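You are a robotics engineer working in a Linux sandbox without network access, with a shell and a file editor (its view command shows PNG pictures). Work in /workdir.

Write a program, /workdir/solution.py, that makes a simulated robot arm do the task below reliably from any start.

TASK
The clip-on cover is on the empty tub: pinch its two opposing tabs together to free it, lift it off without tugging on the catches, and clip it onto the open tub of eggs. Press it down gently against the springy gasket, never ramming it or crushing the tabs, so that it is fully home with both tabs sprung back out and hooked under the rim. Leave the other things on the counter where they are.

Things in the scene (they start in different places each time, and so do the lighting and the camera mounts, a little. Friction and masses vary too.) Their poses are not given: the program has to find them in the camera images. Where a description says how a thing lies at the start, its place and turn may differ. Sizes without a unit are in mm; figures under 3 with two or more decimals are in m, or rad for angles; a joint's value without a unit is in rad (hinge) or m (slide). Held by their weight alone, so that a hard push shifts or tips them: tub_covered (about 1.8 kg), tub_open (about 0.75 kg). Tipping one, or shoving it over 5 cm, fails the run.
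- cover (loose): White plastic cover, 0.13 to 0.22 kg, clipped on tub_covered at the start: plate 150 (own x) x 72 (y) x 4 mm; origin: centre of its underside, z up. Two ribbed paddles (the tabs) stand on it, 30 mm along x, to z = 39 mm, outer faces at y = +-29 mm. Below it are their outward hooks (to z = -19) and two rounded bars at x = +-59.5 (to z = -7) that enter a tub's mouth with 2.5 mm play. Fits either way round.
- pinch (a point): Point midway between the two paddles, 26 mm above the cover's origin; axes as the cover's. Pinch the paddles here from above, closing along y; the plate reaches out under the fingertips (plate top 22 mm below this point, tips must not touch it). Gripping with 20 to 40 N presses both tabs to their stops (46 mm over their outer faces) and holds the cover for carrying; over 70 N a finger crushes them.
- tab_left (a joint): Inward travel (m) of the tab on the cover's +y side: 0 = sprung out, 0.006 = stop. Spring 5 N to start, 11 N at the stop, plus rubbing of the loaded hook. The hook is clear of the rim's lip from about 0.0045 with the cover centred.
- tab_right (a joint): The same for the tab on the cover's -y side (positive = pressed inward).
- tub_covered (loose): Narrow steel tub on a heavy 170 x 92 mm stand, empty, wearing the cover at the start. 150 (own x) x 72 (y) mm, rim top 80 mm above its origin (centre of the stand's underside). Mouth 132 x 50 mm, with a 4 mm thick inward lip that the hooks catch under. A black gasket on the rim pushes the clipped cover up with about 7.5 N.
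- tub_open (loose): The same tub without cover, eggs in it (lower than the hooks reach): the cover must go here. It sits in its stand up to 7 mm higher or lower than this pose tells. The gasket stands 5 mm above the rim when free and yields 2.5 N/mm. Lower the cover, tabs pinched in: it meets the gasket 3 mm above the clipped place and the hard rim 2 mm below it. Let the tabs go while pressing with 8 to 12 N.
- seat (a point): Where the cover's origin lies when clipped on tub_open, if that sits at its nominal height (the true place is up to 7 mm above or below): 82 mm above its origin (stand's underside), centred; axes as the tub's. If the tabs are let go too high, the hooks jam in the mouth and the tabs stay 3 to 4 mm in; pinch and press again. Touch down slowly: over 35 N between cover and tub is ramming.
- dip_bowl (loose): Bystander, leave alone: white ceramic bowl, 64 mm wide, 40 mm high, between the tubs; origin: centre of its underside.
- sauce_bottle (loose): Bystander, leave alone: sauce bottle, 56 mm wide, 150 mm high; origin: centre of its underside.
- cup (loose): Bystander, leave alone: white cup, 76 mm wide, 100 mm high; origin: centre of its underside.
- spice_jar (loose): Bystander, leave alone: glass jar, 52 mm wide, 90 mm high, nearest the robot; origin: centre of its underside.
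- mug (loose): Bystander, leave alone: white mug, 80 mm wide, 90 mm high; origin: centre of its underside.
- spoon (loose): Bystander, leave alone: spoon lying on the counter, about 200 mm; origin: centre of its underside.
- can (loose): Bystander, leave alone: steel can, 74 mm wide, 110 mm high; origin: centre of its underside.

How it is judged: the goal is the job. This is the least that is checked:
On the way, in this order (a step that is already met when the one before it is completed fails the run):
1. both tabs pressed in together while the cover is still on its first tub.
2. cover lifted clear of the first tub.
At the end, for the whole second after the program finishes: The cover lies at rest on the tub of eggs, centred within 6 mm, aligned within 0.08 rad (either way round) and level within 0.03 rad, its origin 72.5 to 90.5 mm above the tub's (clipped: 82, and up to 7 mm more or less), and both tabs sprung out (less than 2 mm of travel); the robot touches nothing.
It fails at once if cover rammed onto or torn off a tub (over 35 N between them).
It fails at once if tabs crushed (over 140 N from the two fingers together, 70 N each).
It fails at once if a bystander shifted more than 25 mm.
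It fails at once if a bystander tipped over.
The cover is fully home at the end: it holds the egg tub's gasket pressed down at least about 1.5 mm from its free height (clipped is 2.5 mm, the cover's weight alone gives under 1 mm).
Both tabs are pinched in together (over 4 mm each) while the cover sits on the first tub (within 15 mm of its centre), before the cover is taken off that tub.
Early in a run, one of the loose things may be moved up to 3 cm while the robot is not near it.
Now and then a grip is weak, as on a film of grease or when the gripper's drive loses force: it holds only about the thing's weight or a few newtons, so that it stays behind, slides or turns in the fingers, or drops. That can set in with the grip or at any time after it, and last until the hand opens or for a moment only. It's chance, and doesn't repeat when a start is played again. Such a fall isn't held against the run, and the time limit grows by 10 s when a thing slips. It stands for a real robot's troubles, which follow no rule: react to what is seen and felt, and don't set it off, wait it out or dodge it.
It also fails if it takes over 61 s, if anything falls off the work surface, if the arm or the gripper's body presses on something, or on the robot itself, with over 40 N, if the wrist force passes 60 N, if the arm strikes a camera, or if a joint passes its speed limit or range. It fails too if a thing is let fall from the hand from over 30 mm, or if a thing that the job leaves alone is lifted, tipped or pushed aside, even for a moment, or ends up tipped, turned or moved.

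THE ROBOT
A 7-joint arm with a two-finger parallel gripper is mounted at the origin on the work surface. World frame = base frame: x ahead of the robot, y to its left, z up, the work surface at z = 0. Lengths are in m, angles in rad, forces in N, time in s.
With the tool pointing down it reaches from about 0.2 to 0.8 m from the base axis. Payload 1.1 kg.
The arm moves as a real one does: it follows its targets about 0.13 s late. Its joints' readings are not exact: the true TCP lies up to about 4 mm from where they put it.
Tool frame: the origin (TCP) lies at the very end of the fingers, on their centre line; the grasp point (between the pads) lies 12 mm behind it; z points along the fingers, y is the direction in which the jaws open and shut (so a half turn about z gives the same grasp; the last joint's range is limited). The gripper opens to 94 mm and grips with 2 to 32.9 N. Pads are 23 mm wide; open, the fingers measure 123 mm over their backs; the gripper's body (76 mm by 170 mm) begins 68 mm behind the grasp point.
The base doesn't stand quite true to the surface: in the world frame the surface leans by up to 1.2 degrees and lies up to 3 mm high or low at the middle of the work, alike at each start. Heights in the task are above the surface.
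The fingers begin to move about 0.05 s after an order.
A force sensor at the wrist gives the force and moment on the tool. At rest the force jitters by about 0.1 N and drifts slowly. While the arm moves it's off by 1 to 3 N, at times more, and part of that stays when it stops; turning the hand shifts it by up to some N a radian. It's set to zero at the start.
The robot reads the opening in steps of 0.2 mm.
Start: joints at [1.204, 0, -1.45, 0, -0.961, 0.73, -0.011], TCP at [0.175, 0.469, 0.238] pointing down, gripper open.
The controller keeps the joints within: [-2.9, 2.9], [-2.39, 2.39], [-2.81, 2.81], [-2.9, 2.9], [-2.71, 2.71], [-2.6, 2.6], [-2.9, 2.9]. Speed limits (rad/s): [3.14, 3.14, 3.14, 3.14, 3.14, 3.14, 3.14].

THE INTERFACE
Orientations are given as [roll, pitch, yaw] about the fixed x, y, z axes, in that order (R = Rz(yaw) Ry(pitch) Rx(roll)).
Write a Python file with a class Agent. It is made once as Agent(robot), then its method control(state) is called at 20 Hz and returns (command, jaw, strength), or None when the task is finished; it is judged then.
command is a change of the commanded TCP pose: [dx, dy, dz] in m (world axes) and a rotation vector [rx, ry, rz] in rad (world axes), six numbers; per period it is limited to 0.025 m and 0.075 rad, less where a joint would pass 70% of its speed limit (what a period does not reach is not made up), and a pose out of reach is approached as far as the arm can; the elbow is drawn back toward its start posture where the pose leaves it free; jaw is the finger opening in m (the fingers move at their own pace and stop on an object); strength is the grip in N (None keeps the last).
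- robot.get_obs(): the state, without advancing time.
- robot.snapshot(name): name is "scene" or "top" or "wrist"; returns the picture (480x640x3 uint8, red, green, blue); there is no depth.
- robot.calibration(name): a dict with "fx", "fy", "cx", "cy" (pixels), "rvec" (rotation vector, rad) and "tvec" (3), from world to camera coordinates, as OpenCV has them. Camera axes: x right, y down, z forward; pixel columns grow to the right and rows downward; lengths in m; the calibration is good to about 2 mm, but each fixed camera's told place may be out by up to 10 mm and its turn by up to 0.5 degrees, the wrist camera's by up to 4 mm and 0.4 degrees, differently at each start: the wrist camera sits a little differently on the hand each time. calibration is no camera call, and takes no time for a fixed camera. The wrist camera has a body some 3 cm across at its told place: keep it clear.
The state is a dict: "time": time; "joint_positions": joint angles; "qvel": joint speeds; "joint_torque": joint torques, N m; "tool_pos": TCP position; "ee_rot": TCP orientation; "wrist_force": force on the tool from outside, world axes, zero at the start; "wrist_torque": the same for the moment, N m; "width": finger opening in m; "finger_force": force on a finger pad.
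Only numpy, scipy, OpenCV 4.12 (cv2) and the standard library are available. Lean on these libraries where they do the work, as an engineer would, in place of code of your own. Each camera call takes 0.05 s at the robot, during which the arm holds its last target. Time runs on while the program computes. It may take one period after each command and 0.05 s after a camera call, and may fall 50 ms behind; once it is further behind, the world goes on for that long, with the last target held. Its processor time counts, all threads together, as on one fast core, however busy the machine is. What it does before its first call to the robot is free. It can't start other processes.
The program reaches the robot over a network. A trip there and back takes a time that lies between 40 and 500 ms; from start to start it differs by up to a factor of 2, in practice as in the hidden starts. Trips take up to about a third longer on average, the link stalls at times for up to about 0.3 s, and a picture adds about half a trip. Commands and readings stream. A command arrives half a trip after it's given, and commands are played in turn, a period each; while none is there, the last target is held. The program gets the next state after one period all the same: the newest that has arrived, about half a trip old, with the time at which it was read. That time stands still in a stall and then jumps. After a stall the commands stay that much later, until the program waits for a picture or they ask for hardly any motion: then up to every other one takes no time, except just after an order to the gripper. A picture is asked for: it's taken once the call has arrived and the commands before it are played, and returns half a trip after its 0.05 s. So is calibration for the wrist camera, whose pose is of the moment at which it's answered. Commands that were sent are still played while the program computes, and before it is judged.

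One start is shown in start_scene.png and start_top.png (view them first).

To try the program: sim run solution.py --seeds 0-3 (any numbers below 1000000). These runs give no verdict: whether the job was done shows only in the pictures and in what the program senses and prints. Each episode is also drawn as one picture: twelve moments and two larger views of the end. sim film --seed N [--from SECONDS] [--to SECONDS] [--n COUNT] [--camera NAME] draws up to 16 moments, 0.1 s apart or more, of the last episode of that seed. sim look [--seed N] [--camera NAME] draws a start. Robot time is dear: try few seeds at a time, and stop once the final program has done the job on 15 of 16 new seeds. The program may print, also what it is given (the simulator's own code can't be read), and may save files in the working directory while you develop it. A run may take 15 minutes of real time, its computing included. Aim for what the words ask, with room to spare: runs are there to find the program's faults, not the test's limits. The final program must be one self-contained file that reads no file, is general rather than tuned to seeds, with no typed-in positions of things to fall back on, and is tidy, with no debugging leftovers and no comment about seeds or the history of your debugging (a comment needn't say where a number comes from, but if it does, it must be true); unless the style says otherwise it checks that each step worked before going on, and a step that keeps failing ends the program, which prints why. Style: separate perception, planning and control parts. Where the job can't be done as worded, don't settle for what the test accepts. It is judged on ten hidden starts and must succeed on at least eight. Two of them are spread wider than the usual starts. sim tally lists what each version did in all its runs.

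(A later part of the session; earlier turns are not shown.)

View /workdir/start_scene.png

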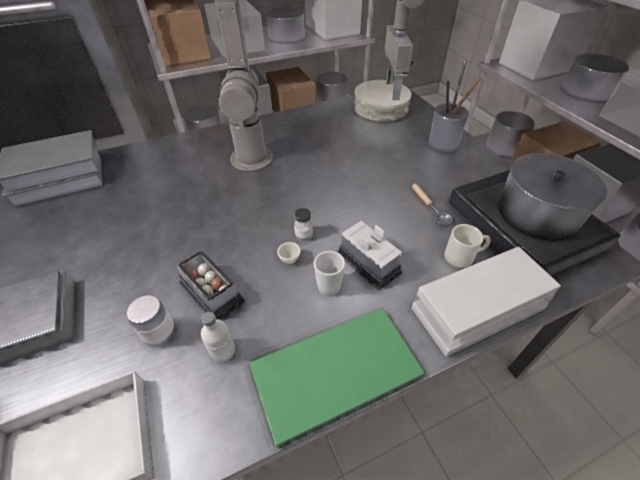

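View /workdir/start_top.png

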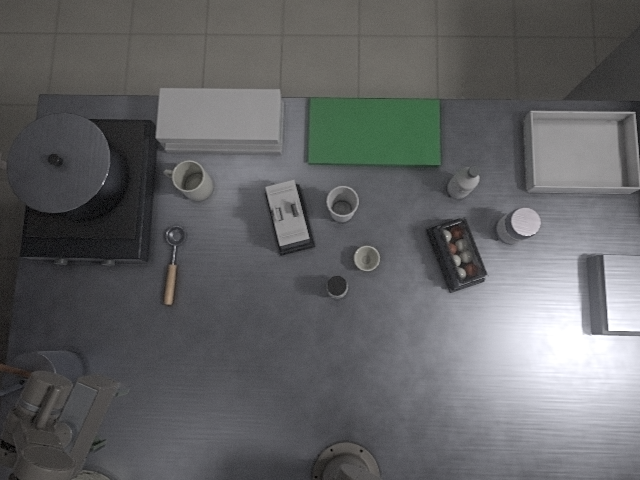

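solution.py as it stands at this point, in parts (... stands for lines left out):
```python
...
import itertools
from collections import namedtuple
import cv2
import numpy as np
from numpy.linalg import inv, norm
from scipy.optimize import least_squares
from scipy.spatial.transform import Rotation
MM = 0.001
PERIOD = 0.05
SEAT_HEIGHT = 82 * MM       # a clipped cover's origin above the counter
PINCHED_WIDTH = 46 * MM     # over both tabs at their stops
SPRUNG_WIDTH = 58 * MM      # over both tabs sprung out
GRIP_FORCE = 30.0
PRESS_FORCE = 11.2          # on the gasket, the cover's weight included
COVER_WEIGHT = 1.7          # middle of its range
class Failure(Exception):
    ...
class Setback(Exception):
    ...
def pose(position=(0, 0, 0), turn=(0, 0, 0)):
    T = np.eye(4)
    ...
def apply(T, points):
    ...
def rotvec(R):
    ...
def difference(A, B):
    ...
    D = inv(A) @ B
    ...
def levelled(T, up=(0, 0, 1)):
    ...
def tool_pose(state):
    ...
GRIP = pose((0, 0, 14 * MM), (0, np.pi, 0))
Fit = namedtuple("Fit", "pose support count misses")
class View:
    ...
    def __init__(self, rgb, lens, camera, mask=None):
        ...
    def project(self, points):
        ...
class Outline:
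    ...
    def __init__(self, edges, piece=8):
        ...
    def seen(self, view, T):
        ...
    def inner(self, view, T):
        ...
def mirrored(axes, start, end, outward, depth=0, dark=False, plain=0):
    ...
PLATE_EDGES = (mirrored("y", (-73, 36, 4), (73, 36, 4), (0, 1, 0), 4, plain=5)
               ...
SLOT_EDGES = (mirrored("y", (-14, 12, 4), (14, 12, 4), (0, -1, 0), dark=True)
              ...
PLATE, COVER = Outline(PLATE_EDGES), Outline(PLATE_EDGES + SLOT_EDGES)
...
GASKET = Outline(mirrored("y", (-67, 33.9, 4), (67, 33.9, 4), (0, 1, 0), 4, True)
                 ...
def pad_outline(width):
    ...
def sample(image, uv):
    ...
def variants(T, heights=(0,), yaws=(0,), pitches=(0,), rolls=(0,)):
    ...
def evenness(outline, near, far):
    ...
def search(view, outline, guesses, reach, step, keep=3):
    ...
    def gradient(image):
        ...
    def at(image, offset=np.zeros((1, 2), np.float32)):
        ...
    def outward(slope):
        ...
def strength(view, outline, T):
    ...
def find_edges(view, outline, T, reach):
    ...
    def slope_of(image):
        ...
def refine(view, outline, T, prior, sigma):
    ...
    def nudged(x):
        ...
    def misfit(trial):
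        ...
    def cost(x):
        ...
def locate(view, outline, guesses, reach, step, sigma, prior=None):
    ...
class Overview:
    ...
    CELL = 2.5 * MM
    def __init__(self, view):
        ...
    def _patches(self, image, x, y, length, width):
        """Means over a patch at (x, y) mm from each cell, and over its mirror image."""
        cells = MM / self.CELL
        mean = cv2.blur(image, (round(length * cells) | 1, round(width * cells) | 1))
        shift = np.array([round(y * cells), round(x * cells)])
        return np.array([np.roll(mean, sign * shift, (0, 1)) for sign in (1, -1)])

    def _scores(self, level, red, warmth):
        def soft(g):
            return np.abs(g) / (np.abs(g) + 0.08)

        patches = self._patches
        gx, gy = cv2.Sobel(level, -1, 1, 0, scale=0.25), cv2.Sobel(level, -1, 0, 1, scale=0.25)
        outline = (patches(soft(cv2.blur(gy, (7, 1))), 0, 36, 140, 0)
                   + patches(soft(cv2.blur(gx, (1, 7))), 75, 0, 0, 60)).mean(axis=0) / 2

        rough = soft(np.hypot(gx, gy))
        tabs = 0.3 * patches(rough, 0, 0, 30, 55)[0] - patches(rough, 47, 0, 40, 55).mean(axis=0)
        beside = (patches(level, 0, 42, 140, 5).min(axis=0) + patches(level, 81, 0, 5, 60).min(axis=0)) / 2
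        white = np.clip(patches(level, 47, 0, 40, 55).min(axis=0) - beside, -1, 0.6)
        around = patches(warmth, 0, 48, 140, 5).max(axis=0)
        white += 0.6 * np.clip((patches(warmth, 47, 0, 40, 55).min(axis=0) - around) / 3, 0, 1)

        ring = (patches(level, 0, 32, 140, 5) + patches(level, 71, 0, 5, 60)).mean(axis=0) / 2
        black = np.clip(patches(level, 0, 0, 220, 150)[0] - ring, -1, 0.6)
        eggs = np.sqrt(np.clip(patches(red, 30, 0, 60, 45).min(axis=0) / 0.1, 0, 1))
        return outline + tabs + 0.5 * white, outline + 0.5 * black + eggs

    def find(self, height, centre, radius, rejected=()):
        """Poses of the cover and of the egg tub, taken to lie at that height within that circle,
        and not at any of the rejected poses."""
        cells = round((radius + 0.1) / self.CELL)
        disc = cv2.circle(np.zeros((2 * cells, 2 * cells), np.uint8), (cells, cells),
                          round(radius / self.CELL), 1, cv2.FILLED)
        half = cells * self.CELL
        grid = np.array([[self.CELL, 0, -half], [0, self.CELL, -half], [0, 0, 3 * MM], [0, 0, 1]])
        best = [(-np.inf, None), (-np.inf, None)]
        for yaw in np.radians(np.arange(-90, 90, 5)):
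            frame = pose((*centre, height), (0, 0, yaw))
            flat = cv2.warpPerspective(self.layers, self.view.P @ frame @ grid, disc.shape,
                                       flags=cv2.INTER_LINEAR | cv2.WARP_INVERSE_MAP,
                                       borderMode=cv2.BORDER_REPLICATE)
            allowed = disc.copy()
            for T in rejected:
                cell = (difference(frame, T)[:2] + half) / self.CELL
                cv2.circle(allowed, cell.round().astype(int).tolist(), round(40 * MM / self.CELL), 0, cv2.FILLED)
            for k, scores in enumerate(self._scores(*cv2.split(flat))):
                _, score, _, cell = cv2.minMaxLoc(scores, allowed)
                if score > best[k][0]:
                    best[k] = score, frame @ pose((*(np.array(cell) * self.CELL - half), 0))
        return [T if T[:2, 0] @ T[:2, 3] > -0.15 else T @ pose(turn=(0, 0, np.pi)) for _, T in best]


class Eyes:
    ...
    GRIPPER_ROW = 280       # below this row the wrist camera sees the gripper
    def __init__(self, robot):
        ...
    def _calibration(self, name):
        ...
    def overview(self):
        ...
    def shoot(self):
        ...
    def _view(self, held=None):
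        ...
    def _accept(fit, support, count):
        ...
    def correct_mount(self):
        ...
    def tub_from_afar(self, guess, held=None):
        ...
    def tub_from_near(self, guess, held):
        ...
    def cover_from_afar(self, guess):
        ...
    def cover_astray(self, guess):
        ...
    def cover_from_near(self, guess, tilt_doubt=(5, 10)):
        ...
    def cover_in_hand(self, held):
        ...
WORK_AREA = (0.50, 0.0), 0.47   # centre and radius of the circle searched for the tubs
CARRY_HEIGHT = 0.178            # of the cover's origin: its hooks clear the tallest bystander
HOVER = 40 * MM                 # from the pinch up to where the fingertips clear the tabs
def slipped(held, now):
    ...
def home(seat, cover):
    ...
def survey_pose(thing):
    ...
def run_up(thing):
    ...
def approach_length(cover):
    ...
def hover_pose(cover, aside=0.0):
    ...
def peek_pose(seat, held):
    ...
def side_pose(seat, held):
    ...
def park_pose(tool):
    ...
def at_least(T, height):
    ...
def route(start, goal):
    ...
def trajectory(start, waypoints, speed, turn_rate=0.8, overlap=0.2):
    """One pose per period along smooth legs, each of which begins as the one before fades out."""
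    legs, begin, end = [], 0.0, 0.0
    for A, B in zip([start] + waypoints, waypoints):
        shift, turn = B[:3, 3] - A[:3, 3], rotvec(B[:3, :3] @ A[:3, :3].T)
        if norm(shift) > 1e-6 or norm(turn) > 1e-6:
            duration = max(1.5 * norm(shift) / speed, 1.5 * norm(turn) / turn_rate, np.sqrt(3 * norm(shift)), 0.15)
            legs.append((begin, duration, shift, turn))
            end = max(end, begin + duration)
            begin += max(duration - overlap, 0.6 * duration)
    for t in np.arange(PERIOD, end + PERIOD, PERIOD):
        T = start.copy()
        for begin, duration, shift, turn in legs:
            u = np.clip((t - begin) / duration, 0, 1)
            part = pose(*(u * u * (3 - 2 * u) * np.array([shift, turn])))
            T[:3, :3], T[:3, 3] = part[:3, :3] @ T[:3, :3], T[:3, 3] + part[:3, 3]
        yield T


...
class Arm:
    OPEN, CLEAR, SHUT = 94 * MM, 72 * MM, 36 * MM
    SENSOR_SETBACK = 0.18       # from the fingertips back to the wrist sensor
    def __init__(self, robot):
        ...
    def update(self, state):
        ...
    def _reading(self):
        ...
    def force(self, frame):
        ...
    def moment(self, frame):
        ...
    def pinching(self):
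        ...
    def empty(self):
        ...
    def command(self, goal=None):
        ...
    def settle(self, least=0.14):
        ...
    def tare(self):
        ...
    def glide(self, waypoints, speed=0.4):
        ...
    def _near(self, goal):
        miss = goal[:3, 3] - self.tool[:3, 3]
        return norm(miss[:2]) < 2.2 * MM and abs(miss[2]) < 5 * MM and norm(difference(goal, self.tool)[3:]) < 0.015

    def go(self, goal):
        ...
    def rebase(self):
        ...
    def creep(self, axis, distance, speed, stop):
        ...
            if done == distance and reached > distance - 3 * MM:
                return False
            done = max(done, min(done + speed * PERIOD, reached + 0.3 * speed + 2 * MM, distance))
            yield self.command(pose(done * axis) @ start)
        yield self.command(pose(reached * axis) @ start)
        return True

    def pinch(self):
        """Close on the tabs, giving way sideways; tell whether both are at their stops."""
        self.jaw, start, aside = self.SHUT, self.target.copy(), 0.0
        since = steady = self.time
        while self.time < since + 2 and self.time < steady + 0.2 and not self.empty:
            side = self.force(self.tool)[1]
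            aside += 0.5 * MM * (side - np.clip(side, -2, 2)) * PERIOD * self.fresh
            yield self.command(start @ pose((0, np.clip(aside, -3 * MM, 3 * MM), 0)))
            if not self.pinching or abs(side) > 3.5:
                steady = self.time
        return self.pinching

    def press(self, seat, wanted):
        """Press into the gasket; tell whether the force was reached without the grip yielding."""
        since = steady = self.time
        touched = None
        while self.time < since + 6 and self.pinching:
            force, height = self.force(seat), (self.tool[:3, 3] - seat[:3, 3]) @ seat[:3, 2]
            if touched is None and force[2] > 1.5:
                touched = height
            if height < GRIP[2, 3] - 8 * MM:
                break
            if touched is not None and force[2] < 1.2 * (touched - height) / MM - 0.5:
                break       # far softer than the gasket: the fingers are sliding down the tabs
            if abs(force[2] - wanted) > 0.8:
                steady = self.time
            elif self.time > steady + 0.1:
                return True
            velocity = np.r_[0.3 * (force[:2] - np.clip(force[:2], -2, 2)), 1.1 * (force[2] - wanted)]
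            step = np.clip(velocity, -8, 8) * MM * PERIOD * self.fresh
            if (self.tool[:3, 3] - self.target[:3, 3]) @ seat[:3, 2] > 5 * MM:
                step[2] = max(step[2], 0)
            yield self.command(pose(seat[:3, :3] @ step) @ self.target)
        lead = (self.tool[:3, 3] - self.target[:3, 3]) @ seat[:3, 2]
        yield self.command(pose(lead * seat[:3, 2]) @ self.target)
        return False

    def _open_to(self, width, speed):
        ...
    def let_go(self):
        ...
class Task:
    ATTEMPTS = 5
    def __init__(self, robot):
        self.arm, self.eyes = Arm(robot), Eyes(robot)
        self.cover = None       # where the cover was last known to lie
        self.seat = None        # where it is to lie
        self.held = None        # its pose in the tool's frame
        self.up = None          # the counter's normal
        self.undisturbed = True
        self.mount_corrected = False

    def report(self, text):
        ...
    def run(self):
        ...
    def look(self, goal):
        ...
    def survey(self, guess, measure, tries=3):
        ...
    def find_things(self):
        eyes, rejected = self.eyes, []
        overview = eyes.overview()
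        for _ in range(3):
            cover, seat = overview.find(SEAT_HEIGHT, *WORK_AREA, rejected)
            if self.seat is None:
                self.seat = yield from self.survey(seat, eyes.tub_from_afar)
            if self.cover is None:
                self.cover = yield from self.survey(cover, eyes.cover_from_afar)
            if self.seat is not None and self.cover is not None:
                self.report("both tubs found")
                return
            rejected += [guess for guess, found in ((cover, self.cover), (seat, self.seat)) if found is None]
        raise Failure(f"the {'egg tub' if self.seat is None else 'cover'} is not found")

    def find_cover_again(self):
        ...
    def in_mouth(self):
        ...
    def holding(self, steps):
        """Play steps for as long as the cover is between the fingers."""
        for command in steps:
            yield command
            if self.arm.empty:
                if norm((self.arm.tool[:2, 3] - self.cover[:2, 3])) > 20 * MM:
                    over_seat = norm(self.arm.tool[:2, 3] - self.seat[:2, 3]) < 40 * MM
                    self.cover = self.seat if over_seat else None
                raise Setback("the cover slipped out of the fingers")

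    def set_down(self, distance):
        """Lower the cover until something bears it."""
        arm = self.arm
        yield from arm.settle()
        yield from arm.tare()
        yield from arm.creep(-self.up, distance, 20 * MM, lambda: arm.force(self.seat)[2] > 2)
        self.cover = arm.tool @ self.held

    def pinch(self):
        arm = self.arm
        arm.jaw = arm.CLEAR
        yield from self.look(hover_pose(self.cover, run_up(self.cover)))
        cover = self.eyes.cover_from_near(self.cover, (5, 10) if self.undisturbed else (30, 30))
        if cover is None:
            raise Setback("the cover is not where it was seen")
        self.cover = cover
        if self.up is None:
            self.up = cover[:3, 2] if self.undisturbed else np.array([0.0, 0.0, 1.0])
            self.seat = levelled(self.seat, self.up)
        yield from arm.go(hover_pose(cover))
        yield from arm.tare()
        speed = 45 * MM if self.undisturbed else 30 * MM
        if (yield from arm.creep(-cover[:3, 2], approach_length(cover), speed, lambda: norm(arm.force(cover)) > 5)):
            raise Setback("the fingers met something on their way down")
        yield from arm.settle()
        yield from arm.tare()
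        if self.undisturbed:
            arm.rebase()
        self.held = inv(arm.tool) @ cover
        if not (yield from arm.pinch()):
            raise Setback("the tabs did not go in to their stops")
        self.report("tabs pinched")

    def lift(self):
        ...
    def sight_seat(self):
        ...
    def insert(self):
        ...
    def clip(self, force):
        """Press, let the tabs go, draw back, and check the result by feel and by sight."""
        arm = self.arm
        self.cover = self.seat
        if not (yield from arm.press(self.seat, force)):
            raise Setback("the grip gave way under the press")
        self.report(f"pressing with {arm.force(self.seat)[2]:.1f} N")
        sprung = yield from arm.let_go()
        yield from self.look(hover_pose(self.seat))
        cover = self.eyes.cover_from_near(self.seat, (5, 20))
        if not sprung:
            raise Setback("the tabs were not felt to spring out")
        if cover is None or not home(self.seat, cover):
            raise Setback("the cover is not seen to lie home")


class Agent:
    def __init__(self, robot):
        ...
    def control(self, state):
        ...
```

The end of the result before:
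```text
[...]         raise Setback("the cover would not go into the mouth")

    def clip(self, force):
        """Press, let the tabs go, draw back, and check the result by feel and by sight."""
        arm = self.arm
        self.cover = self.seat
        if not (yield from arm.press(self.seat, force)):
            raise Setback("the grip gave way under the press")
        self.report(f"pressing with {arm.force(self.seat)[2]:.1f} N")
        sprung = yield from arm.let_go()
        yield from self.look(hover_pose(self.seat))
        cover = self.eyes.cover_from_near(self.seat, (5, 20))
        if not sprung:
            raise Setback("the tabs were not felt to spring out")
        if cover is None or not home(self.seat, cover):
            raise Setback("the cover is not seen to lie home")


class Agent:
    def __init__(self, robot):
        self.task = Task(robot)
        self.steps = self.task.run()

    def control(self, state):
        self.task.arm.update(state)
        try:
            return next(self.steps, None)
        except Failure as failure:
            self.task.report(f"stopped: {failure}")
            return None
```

```bash
cd /workdir; python3 - <<'E'
s=open('solution.py').read()
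def rep(a,b,n=1):
    global s
    assert s.count(a)==n,(a,s.count(a)); s=s.replace(a,b)
rep("touched is None and force[2] > 1.5","touched is None and force[2] > 2")
rep("force[2] < 1.2 * (touched - height) / MM - 0.5:","force[2] < 1.2 * (touched - height) / MM:")
rep('''                cell = (difference(frame, T)[:2] + half) / self.CELL
                cv2.circle(allowed, cell.round().astype(int).tolist(), round(40 * MM / self.CELL), 0, cv2.FILLED)''',
'''                cell = np.rint((difference(frame, T)[:2] + half) / self.CELL).astype(int)
                cv2.circle(allowed, cell.tolist(), round(40 * MM / self.CELL), 0, cv2.FILLED)''')
rep('''            duration = max(1.5 * norm(shift) / speed, 1.5 * norm(turn) / turn_rate, np.sqrt(3 * norm(shift)), 0.15)
''','''            duration = max(1.5 * norm(shift) / speed, 1.5 * norm(turn) / turn_rate,
                           np.sqrt(3 * norm(shift)), 0.15)
''')
rep('''        miss = goal[:3, 3] - self.tool[:3, 3]
        return norm(miss[:2]) < 2.2 * MM and abs(miss[2]) < 5 * MM and norm(difference(goal, self.tool)[3:]) < 0.015
''','''        miss, turn = goal[:3, 3] - self.tool[:3, 3], difference(goal, self.tool)[3:]
        return norm(miss[:2]) < 2.2 * MM and abs(miss[2]) < 5 * MM and norm(turn) < 0.015
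''')
rep('''        if (yield from arm.creep(-cover[:3, 2], approach_length(cover), speed, lambda: norm(arm.force(cover)) > 5)):
''','''        blocked = yield from arm.creep(-cover[:3, 2], approach_length(cover), speed,
                                       lambda: norm(arm.force(cover)) > 5)
        if blocked:
''')
rep('''                self.report("both tubs found")
''','''                self.report("both tubs found")
                if not self.mount_corrected:
                    self.report("the finger pads were not seen: going by the wrist camera's told place")
''')
rep("norm((self.arm.tool[:2, 3] - self.cover[:2, 3]))","norm(self.arm.tool[:2, 3] - self.cover[:2, 3])")
rep('''    def _scores(self, level, red, warmth):
''','''    def _scores(self, level, red, warmth):
        """How much each cell looks like the centre of the cover, and of the egg tub, lying along x."""
''')
rep('''    def pinch(self):
        arm = self.arm
''','''    def pinch(self):
        """Measure the cover from close by, straddle its tabs and press them in."""
        arm = self.arm
''')
rep('''        self.undisturbed = True
''','''        self.undisturbed = True     # no setback so far: the cover lies square on its first tub
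''')
rep('''        if cover is None or not home(self.seat, cover):
            raise Setback("the cover is not seen to lie home")
''','''        if cover is None or not home(self.seat, cover):
            raise Setback("the cover is not seen to lie home")
        self.report(f"both tabs sprung out; cover {norm(difference(self.seat, cover)[:2]) / MM:.1f} mm off centre")
'''.replace('''        self.report(f"both tabs sprung out; cover {norm(difference(self.seat, cover)[:2]) / MM:.1f} mm off centre")
''','''        off_centre = norm(difference(self.seat, cover)[:2])
        self.report(f"both tabs sprung out; cover {off_centre / MM:.1f} mm off centre")
'''))
open('solution.py','w').write(s)
E
sim run solution.py --seeds 1000-1007 | grep -v printed
```

```text
seed 1000: ran (22.53 s, 1.55 s of it while the program computed)
  peaks (forces smoothed over 0.04 s; joint_speed as a share of its limit): {'wrist_N': 9.98, 'joint_speed': 0.25}
      5.8 s  both tubs found
      9.9 s  tabs pinched
     11.5 s  cover lifted
     19.3 s  pressing with 10.5 N
     21.1 s  both tabs sprung out; cover 0.4 mm off centre
     21.1 s  done: the cover is clipped on the egg tub
seed 1001: ran (24.12 s, 1.61 s of it while the program computed)
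  peaks (forces smoothed over 0.04 s; joint_speed as a share of its limit): {'wrist_N': 9.78, 'joint_speed': 0.34}
      7.4 s  both tubs found
     11.8 s  tabs pinched
     13.2 s  cover lifted
     20.9 s  pressing with 10.8 N
     22.6 s  both tabs sprung out; cover 0.3 mm off centre
     22.6 s  done: the cover is clipped on the egg tub
seed 1002: ran (25.69 s, 1.82 s of it while the program computed)
  peaks (forces smoothed over 0.04 s; joint_speed as a share of its limit): {'wrist_N': 9.47, 'joint_speed': 0.35}
      5.9 s  both tubs found
     10.4 s  tabs pinched
     11.8 s  cover lifted
     14.2 s  the egg tub is not where it was seen: looking again
     22.4 s  pressing with 10.7 N
     24.2 s  both tabs sprung out; cover 0.5 mm off centre
     24.2 s  done: the cover is clipped on the egg tub
seed 1003: ran (25.97 s, 1.57 s of it while the program computed)
  peaks (forces smoothed over 0.04 s; joint_speed as a share of its limit): {'wrist_N': 9.32, 'joint_speed': 0.38}
      7.9 s  both tubs found
     12.5 s  tabs pinched
     13.9 s  cover lifted
     22.6 s  pressing with 10.9 N
     24.4 s  both tabs sprung out; cover 0.4 mm off centre
     24.4 s  done: the cover is clipped on the egg tub
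seed 1004: ran (23.99 s, 1.51 s of it while the program computed)
  peaks (forces smoothed over 0.04 s; joint_speed as a share of its limit): {'wrist_N': 9.51, 'joint_speed': 0.36}
      6.0 s  both tubs found
     10.7 s  tabs pinched
     12.1 s  cover lifted
     20.6 s  pressing with 10.7 N
     22.5 s  both tabs sprung out; cover 1.3 mm off centre
     22.5 s  done: the cover is clipped on the egg tub
seed 1005: ran (23.42 s, 1.7 s of it while the program computed)
  peaks (forces smoothed over 0.04 s; joint_speed as a share of its limit): {'wrist_N': 9.83, 'joint_speed': 0.36}
      6.7 s  both tubs found
     11.1 s  tabs pinched
     12.5 s  cover lifted
     20.0 s  pressing with 10.8 N
     21.9 s  both tabs sprung out; cover 0.4 mm off centre
     21.9 s  done: the cover is clipped on the egg tub
seed 1006: ran (23.74 s, 1.42 s of it while the program computed)
  peaks (forces smoothed over 0.04 s; joint_speed as a share of its limit): {'wrist_N': 9.16, 'joint_speed': 0.25}
      5.9 s  both tubs found
     10.3 s  tabs pinched
     11.7 s  cover lifted
     20.5 s  pressing with 10.5 N
     22.2 s  both tabs sprung out; cover 0.8 mm off centre
     22.2 s  done: the cover is clipped on the egg tub
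seed 1007: ran (24.8 s, 1.68 s of it while the program computed)
  peaks (forces smoothed over 0.04 s; joint_speed as a share of its limit): {'wrist_N': 9.69, 'joint_speed': 0.24}
      7.0 s  both tubs found
     11.8 s  tabs pinched
     13.3 s  cover lifted
     21.5 s  pressing with 10.6 N
     23.3 s  both tabs sprung out; cover 0.8 mm off centre
     23.3 s  done: the cover is clipped on the egg tub
seed 1000 drawn, picture: /workdir/pics/film_42_1000.png
seed 1001 drawn, picture: /workdir/pics/film_42_1001.png
seed 1002 drawn, picture: /workdir/pics/film_42_1002.png
seed 1003 drawn, picture: /workdir/pics/film_42_1003.png
seed 1004 drawn, picture: /workdir/pics/film_42_1004.png
seed 1005 drawn, picture: /workdir/pics/film_42_1005.png
seed 1006 drawn, picture: /workdir/pics/film_42_1006.png
seed 1007 drawn, picture: /workdir/pics/film_42_1007.png
8 run
```

```bash
cd /workdir; sim run solution.py --seeds 1008-1015 | grep -v -e printed -e "both tubs" ; python3 - <<'E'
import cv2,glob,numpy as np
out=[]
for s in range(1000,1016):
    im=cv2.imread(glob.glob(f'pics/film_*_{s}.png')[0])
    first=cv2.resize(im[40:190,40:260],(308,210)); last=cv2.resize(im[490:640,940:1160],(308,210))
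    t=np.hstack([im[750:960,190:410],first,last]); cv2.putText(t,str(s),(3,15),0,.55,(0,255,255),2); out.append(t)
cv2.imwrite('m.png',np.vstack([np.hstack(out[i:i+2]) for i in range(0,16,2)]))
E
sim tally
```

View /workdir/m.png

```text
seed 1008: ran (25.06 s, 1.61 s of it while the program computed)
  peaks (forces smoothed over 0.04 s; joint_speed as a share of its limit): {'wrist_N': 9.82, 'joint_speed': 0.45}
     11.5 s  tabs pinched
     12.9 s  cover lifted
     21.7 s  pressing with 10.6 N
     23.5 s  both tabs sprung out; cover 1.4 mm off centre
     23.5 s  done: the cover is clipped on the egg tub
seed 1009: ran (22.13 s, 1.5 s of it while the program computed)
  peaks (forces smoothed over 0.04 s; joint_speed as a share of its limit): {'wrist_N': 9.56, 'joint_speed': 0.35}
      9.9 s  tabs pinched
     11.3 s  cover lifted
     18.8 s  pressing with 10.8 N
     20.6 s  both tabs sprung out; cover 0.7 mm off centre
     20.6 s  done: the cover is clipped on the egg tub
seed 1010: ran (25.48 s, 1.99 s of it while the program computed)
  peaks (forces smoothed over 0.04 s; joint_speed as a share of its limit): {'wrist_N': 10.02, 'joint_speed': 0.39}
      9.9 s  tabs pinched
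     11.3 s  cover lifted
     13.9 s  the egg tub is not where it was seen: looking again
     22.2 s  pressing with 10.6 N
     23.9 s  both tabs sprung out; cover 0.9 mm off centre
     23.9 s  done: the cover is clipped on the egg tub
seed 1011: ran (23.55 s, 1.66 s of it while the program computed)
  peaks (forces smoothed over 0.04 s; joint_speed as a share of its limit): {'wrist_N': 9.2, 'joint_speed': 0.26}
     10.8 s  tabs pinched
     12.2 s  cover lifted
     20.1 s  pressing with 10.4 N
     22.0 s  both tabs sprung out; cover 0.5 mm off centre
     22.0 s  done: the cover is clipped on the egg tub
seed 1012: ran (25.62 s, 1.94 s of it while the program computed)
  peaks (forces smoothed over 0.04 s; joint_speed as a share of its limit): {'wrist_N': 9.88, 'joint_speed': 0.28}
     10.3 s  tabs pinched
     11.8 s  cover lifted
     14.1 s  the egg tub is not where it was seen: looking again
     22.4 s  pressing with 10.7 N
     24.1 s  both tabs sprung out; cover 0.1 mm off centre
     24.1 s  done: the cover is clipped on the egg tub
seed 1013: ran (24.07 s, 1.48 s of it while the program computed)
  peaks (forces smoothed over 0.04 s; joint_speed as a share of its limit): {'wrist_N': 9.93, 'joint_speed': 0.35}
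     11.3 s  tabs pinched
     12.8 s  cover lifted
     20.8 s  pressing with 10.6 N
     22.6 s  both tabs sprung out; cover 0.5 mm off centre
     22.6 s  done: the cover is clipped on the egg tub
seed 1014: ran (24.14 s, 1.48 s of it while the program computed)
  peaks (forces smoothed over 0.04 s; joint_speed as a share of its limit): {'wrist_N': 9.74, 'joint_speed': 0.27}
     10.5 s  tabs pinched
     11.9 s  cover lifted
     20.8 s  pressing with 10.6 N
     22.6 s  both tabs sprung out; cover 0.1 mm off centre
     22.6 s  done: the cover is clipped on the egg tub
seed 1015: ran (23.62 s, 1.49 s of it while the program computed)
  peaks (forces smoothed over 0.04 s; joint_speed as a share of its limit): {'wrist_N': 9.37, 'joint_speed': 0.28}
     10.3 s  tabs pinched
     11.7 s  cover lifted
     20.4 s  pressing with 10.6 N
     22.1 s  both tabs sprung out; cover 0.6 mm off centre
     22.1 s  done: the cover is clipped on the egg tub
seed 1008 drawn, picture: /workdir/pics/film_50_1008.png
seed 1009 drawn, picture: /workdir/pics/film_50_1009.png
seed 1010 drawn, picture: /workdir/pics/film_50_1010.png
seed 1011 drawn, picture: /workdir/pics/film_50_1011.png
seed 1012 drawn, picture: /workdir/pics/film_50_1012.png
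seed 1013 drawn, picture: /workdir/pics/film_50_1013.png
seed 1014 drawn, picture: /workdir/pics/film_50_1014.png
seed 1015 drawn, picture: /workdir/pics/film_50_1015.png
8 run
versions 1-4: 8 runs
version 5, dev.py: 4 runs, on seeds 2-5; peak wrist force 10 N, highest fall 0 mm, largest shift of a thing to be left alone 0 mm
version 6, dev.py: 6 runs, on seeds 6-11; peak wrist force 10 N, highest fall 0 mm, largest shift of a thing to be left alone 0 mm
version 7, dev.py: 1 runs, on seeds 12; peak wrist force 10 N, highest fall 69 mm, largest shift of a thing to be left alone 41 mm
version 8, dev.py: 1 runs, on seeds 13; peak wrist force 10 N, highest fall 0 mm, largest shift of a thing to be left alone 0 mm
version 9, dev.py: 1 runs, on seeds 14; peak wrist force 9 N, highest fall 0 mm, largest shift of a thing to be left alone 0 mm
version 10, dev.py: 1 runs, on seeds 15; peak wrist force 10 N, highest fall 0 mm, largest shift of a thing to be left alone 0 mm
version 11, dev.py: 8 runs, on seeds 16-23; peak wrist force 10 N, highest fall 0 mm, largest shift of a thing to be left alone 0 mm
version 12, dev.py: 1 runs, on seeds 24; peak wrist force 10 N, highest fall 0 mm, largest shift of a thing to be left alone 0 mm
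version 13, dev.py: 1 runs, on seeds 26; peak wrist force 9 N, highest fall 5 mm, largest shift of a thing to be left alone 0 mm
version 14, dev.py: 1 runs, on seeds 27; peak wrist force 10 N, highest fall 5 mm, largest shift of a thing to be left alone 0 mm
version 15, dev.py: 1 runs, on seeds 28; peak wrist force 9 N, highest fall 37 mm, largest shift of a thing to be left alone 0 mm
version 16, solution.py as it stands: 16 runs, on seeds 1000-1015; peak wrist force 10 N, highest fall 0 mm, largest shift of a thing to be left alone 0 mm
```

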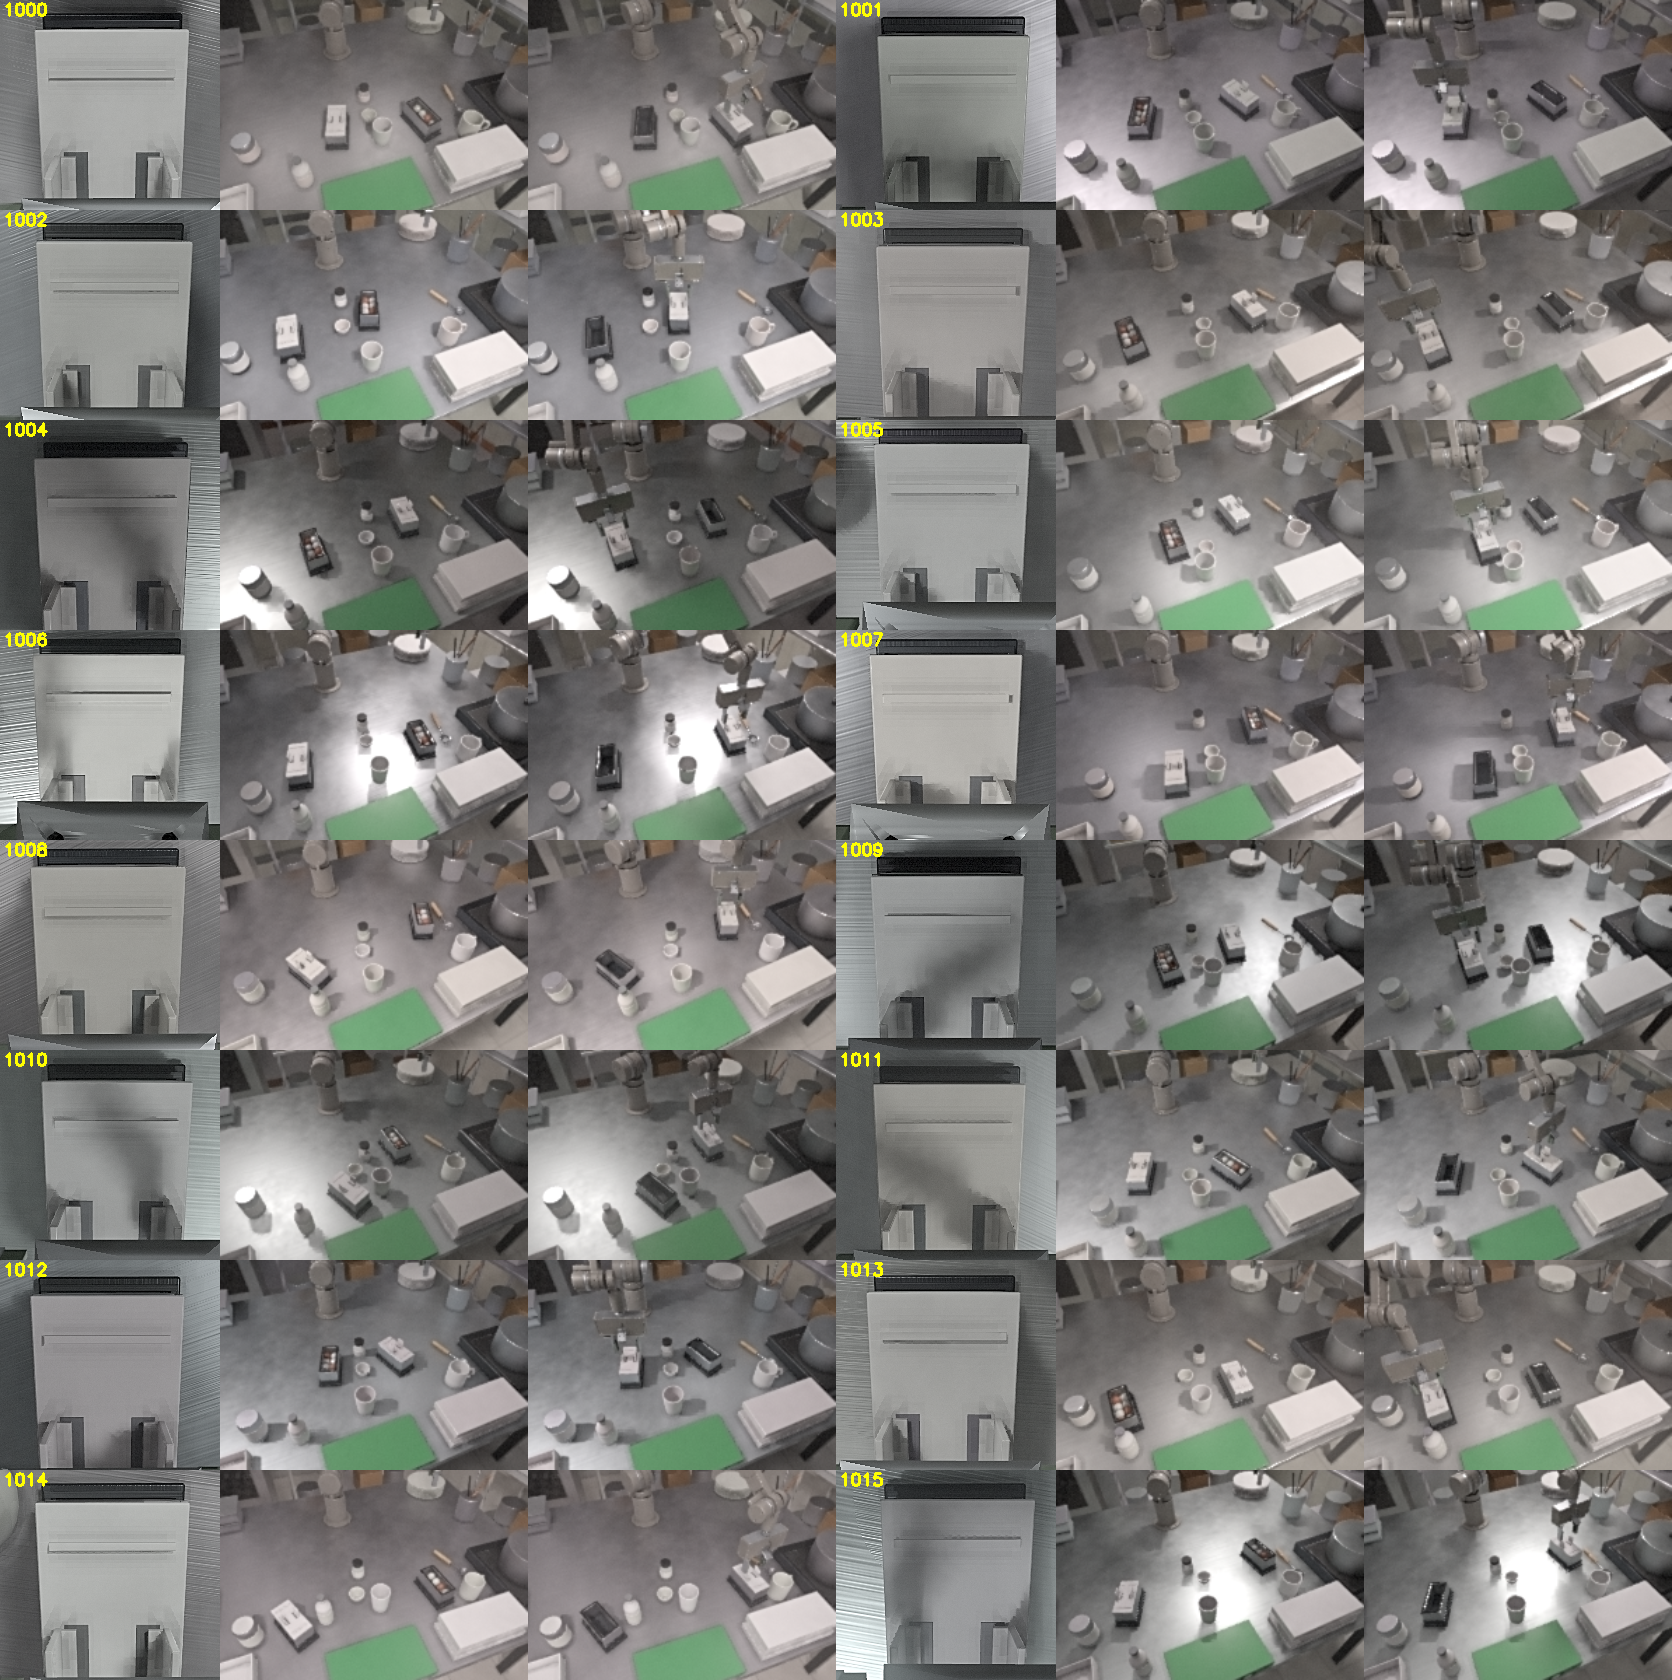

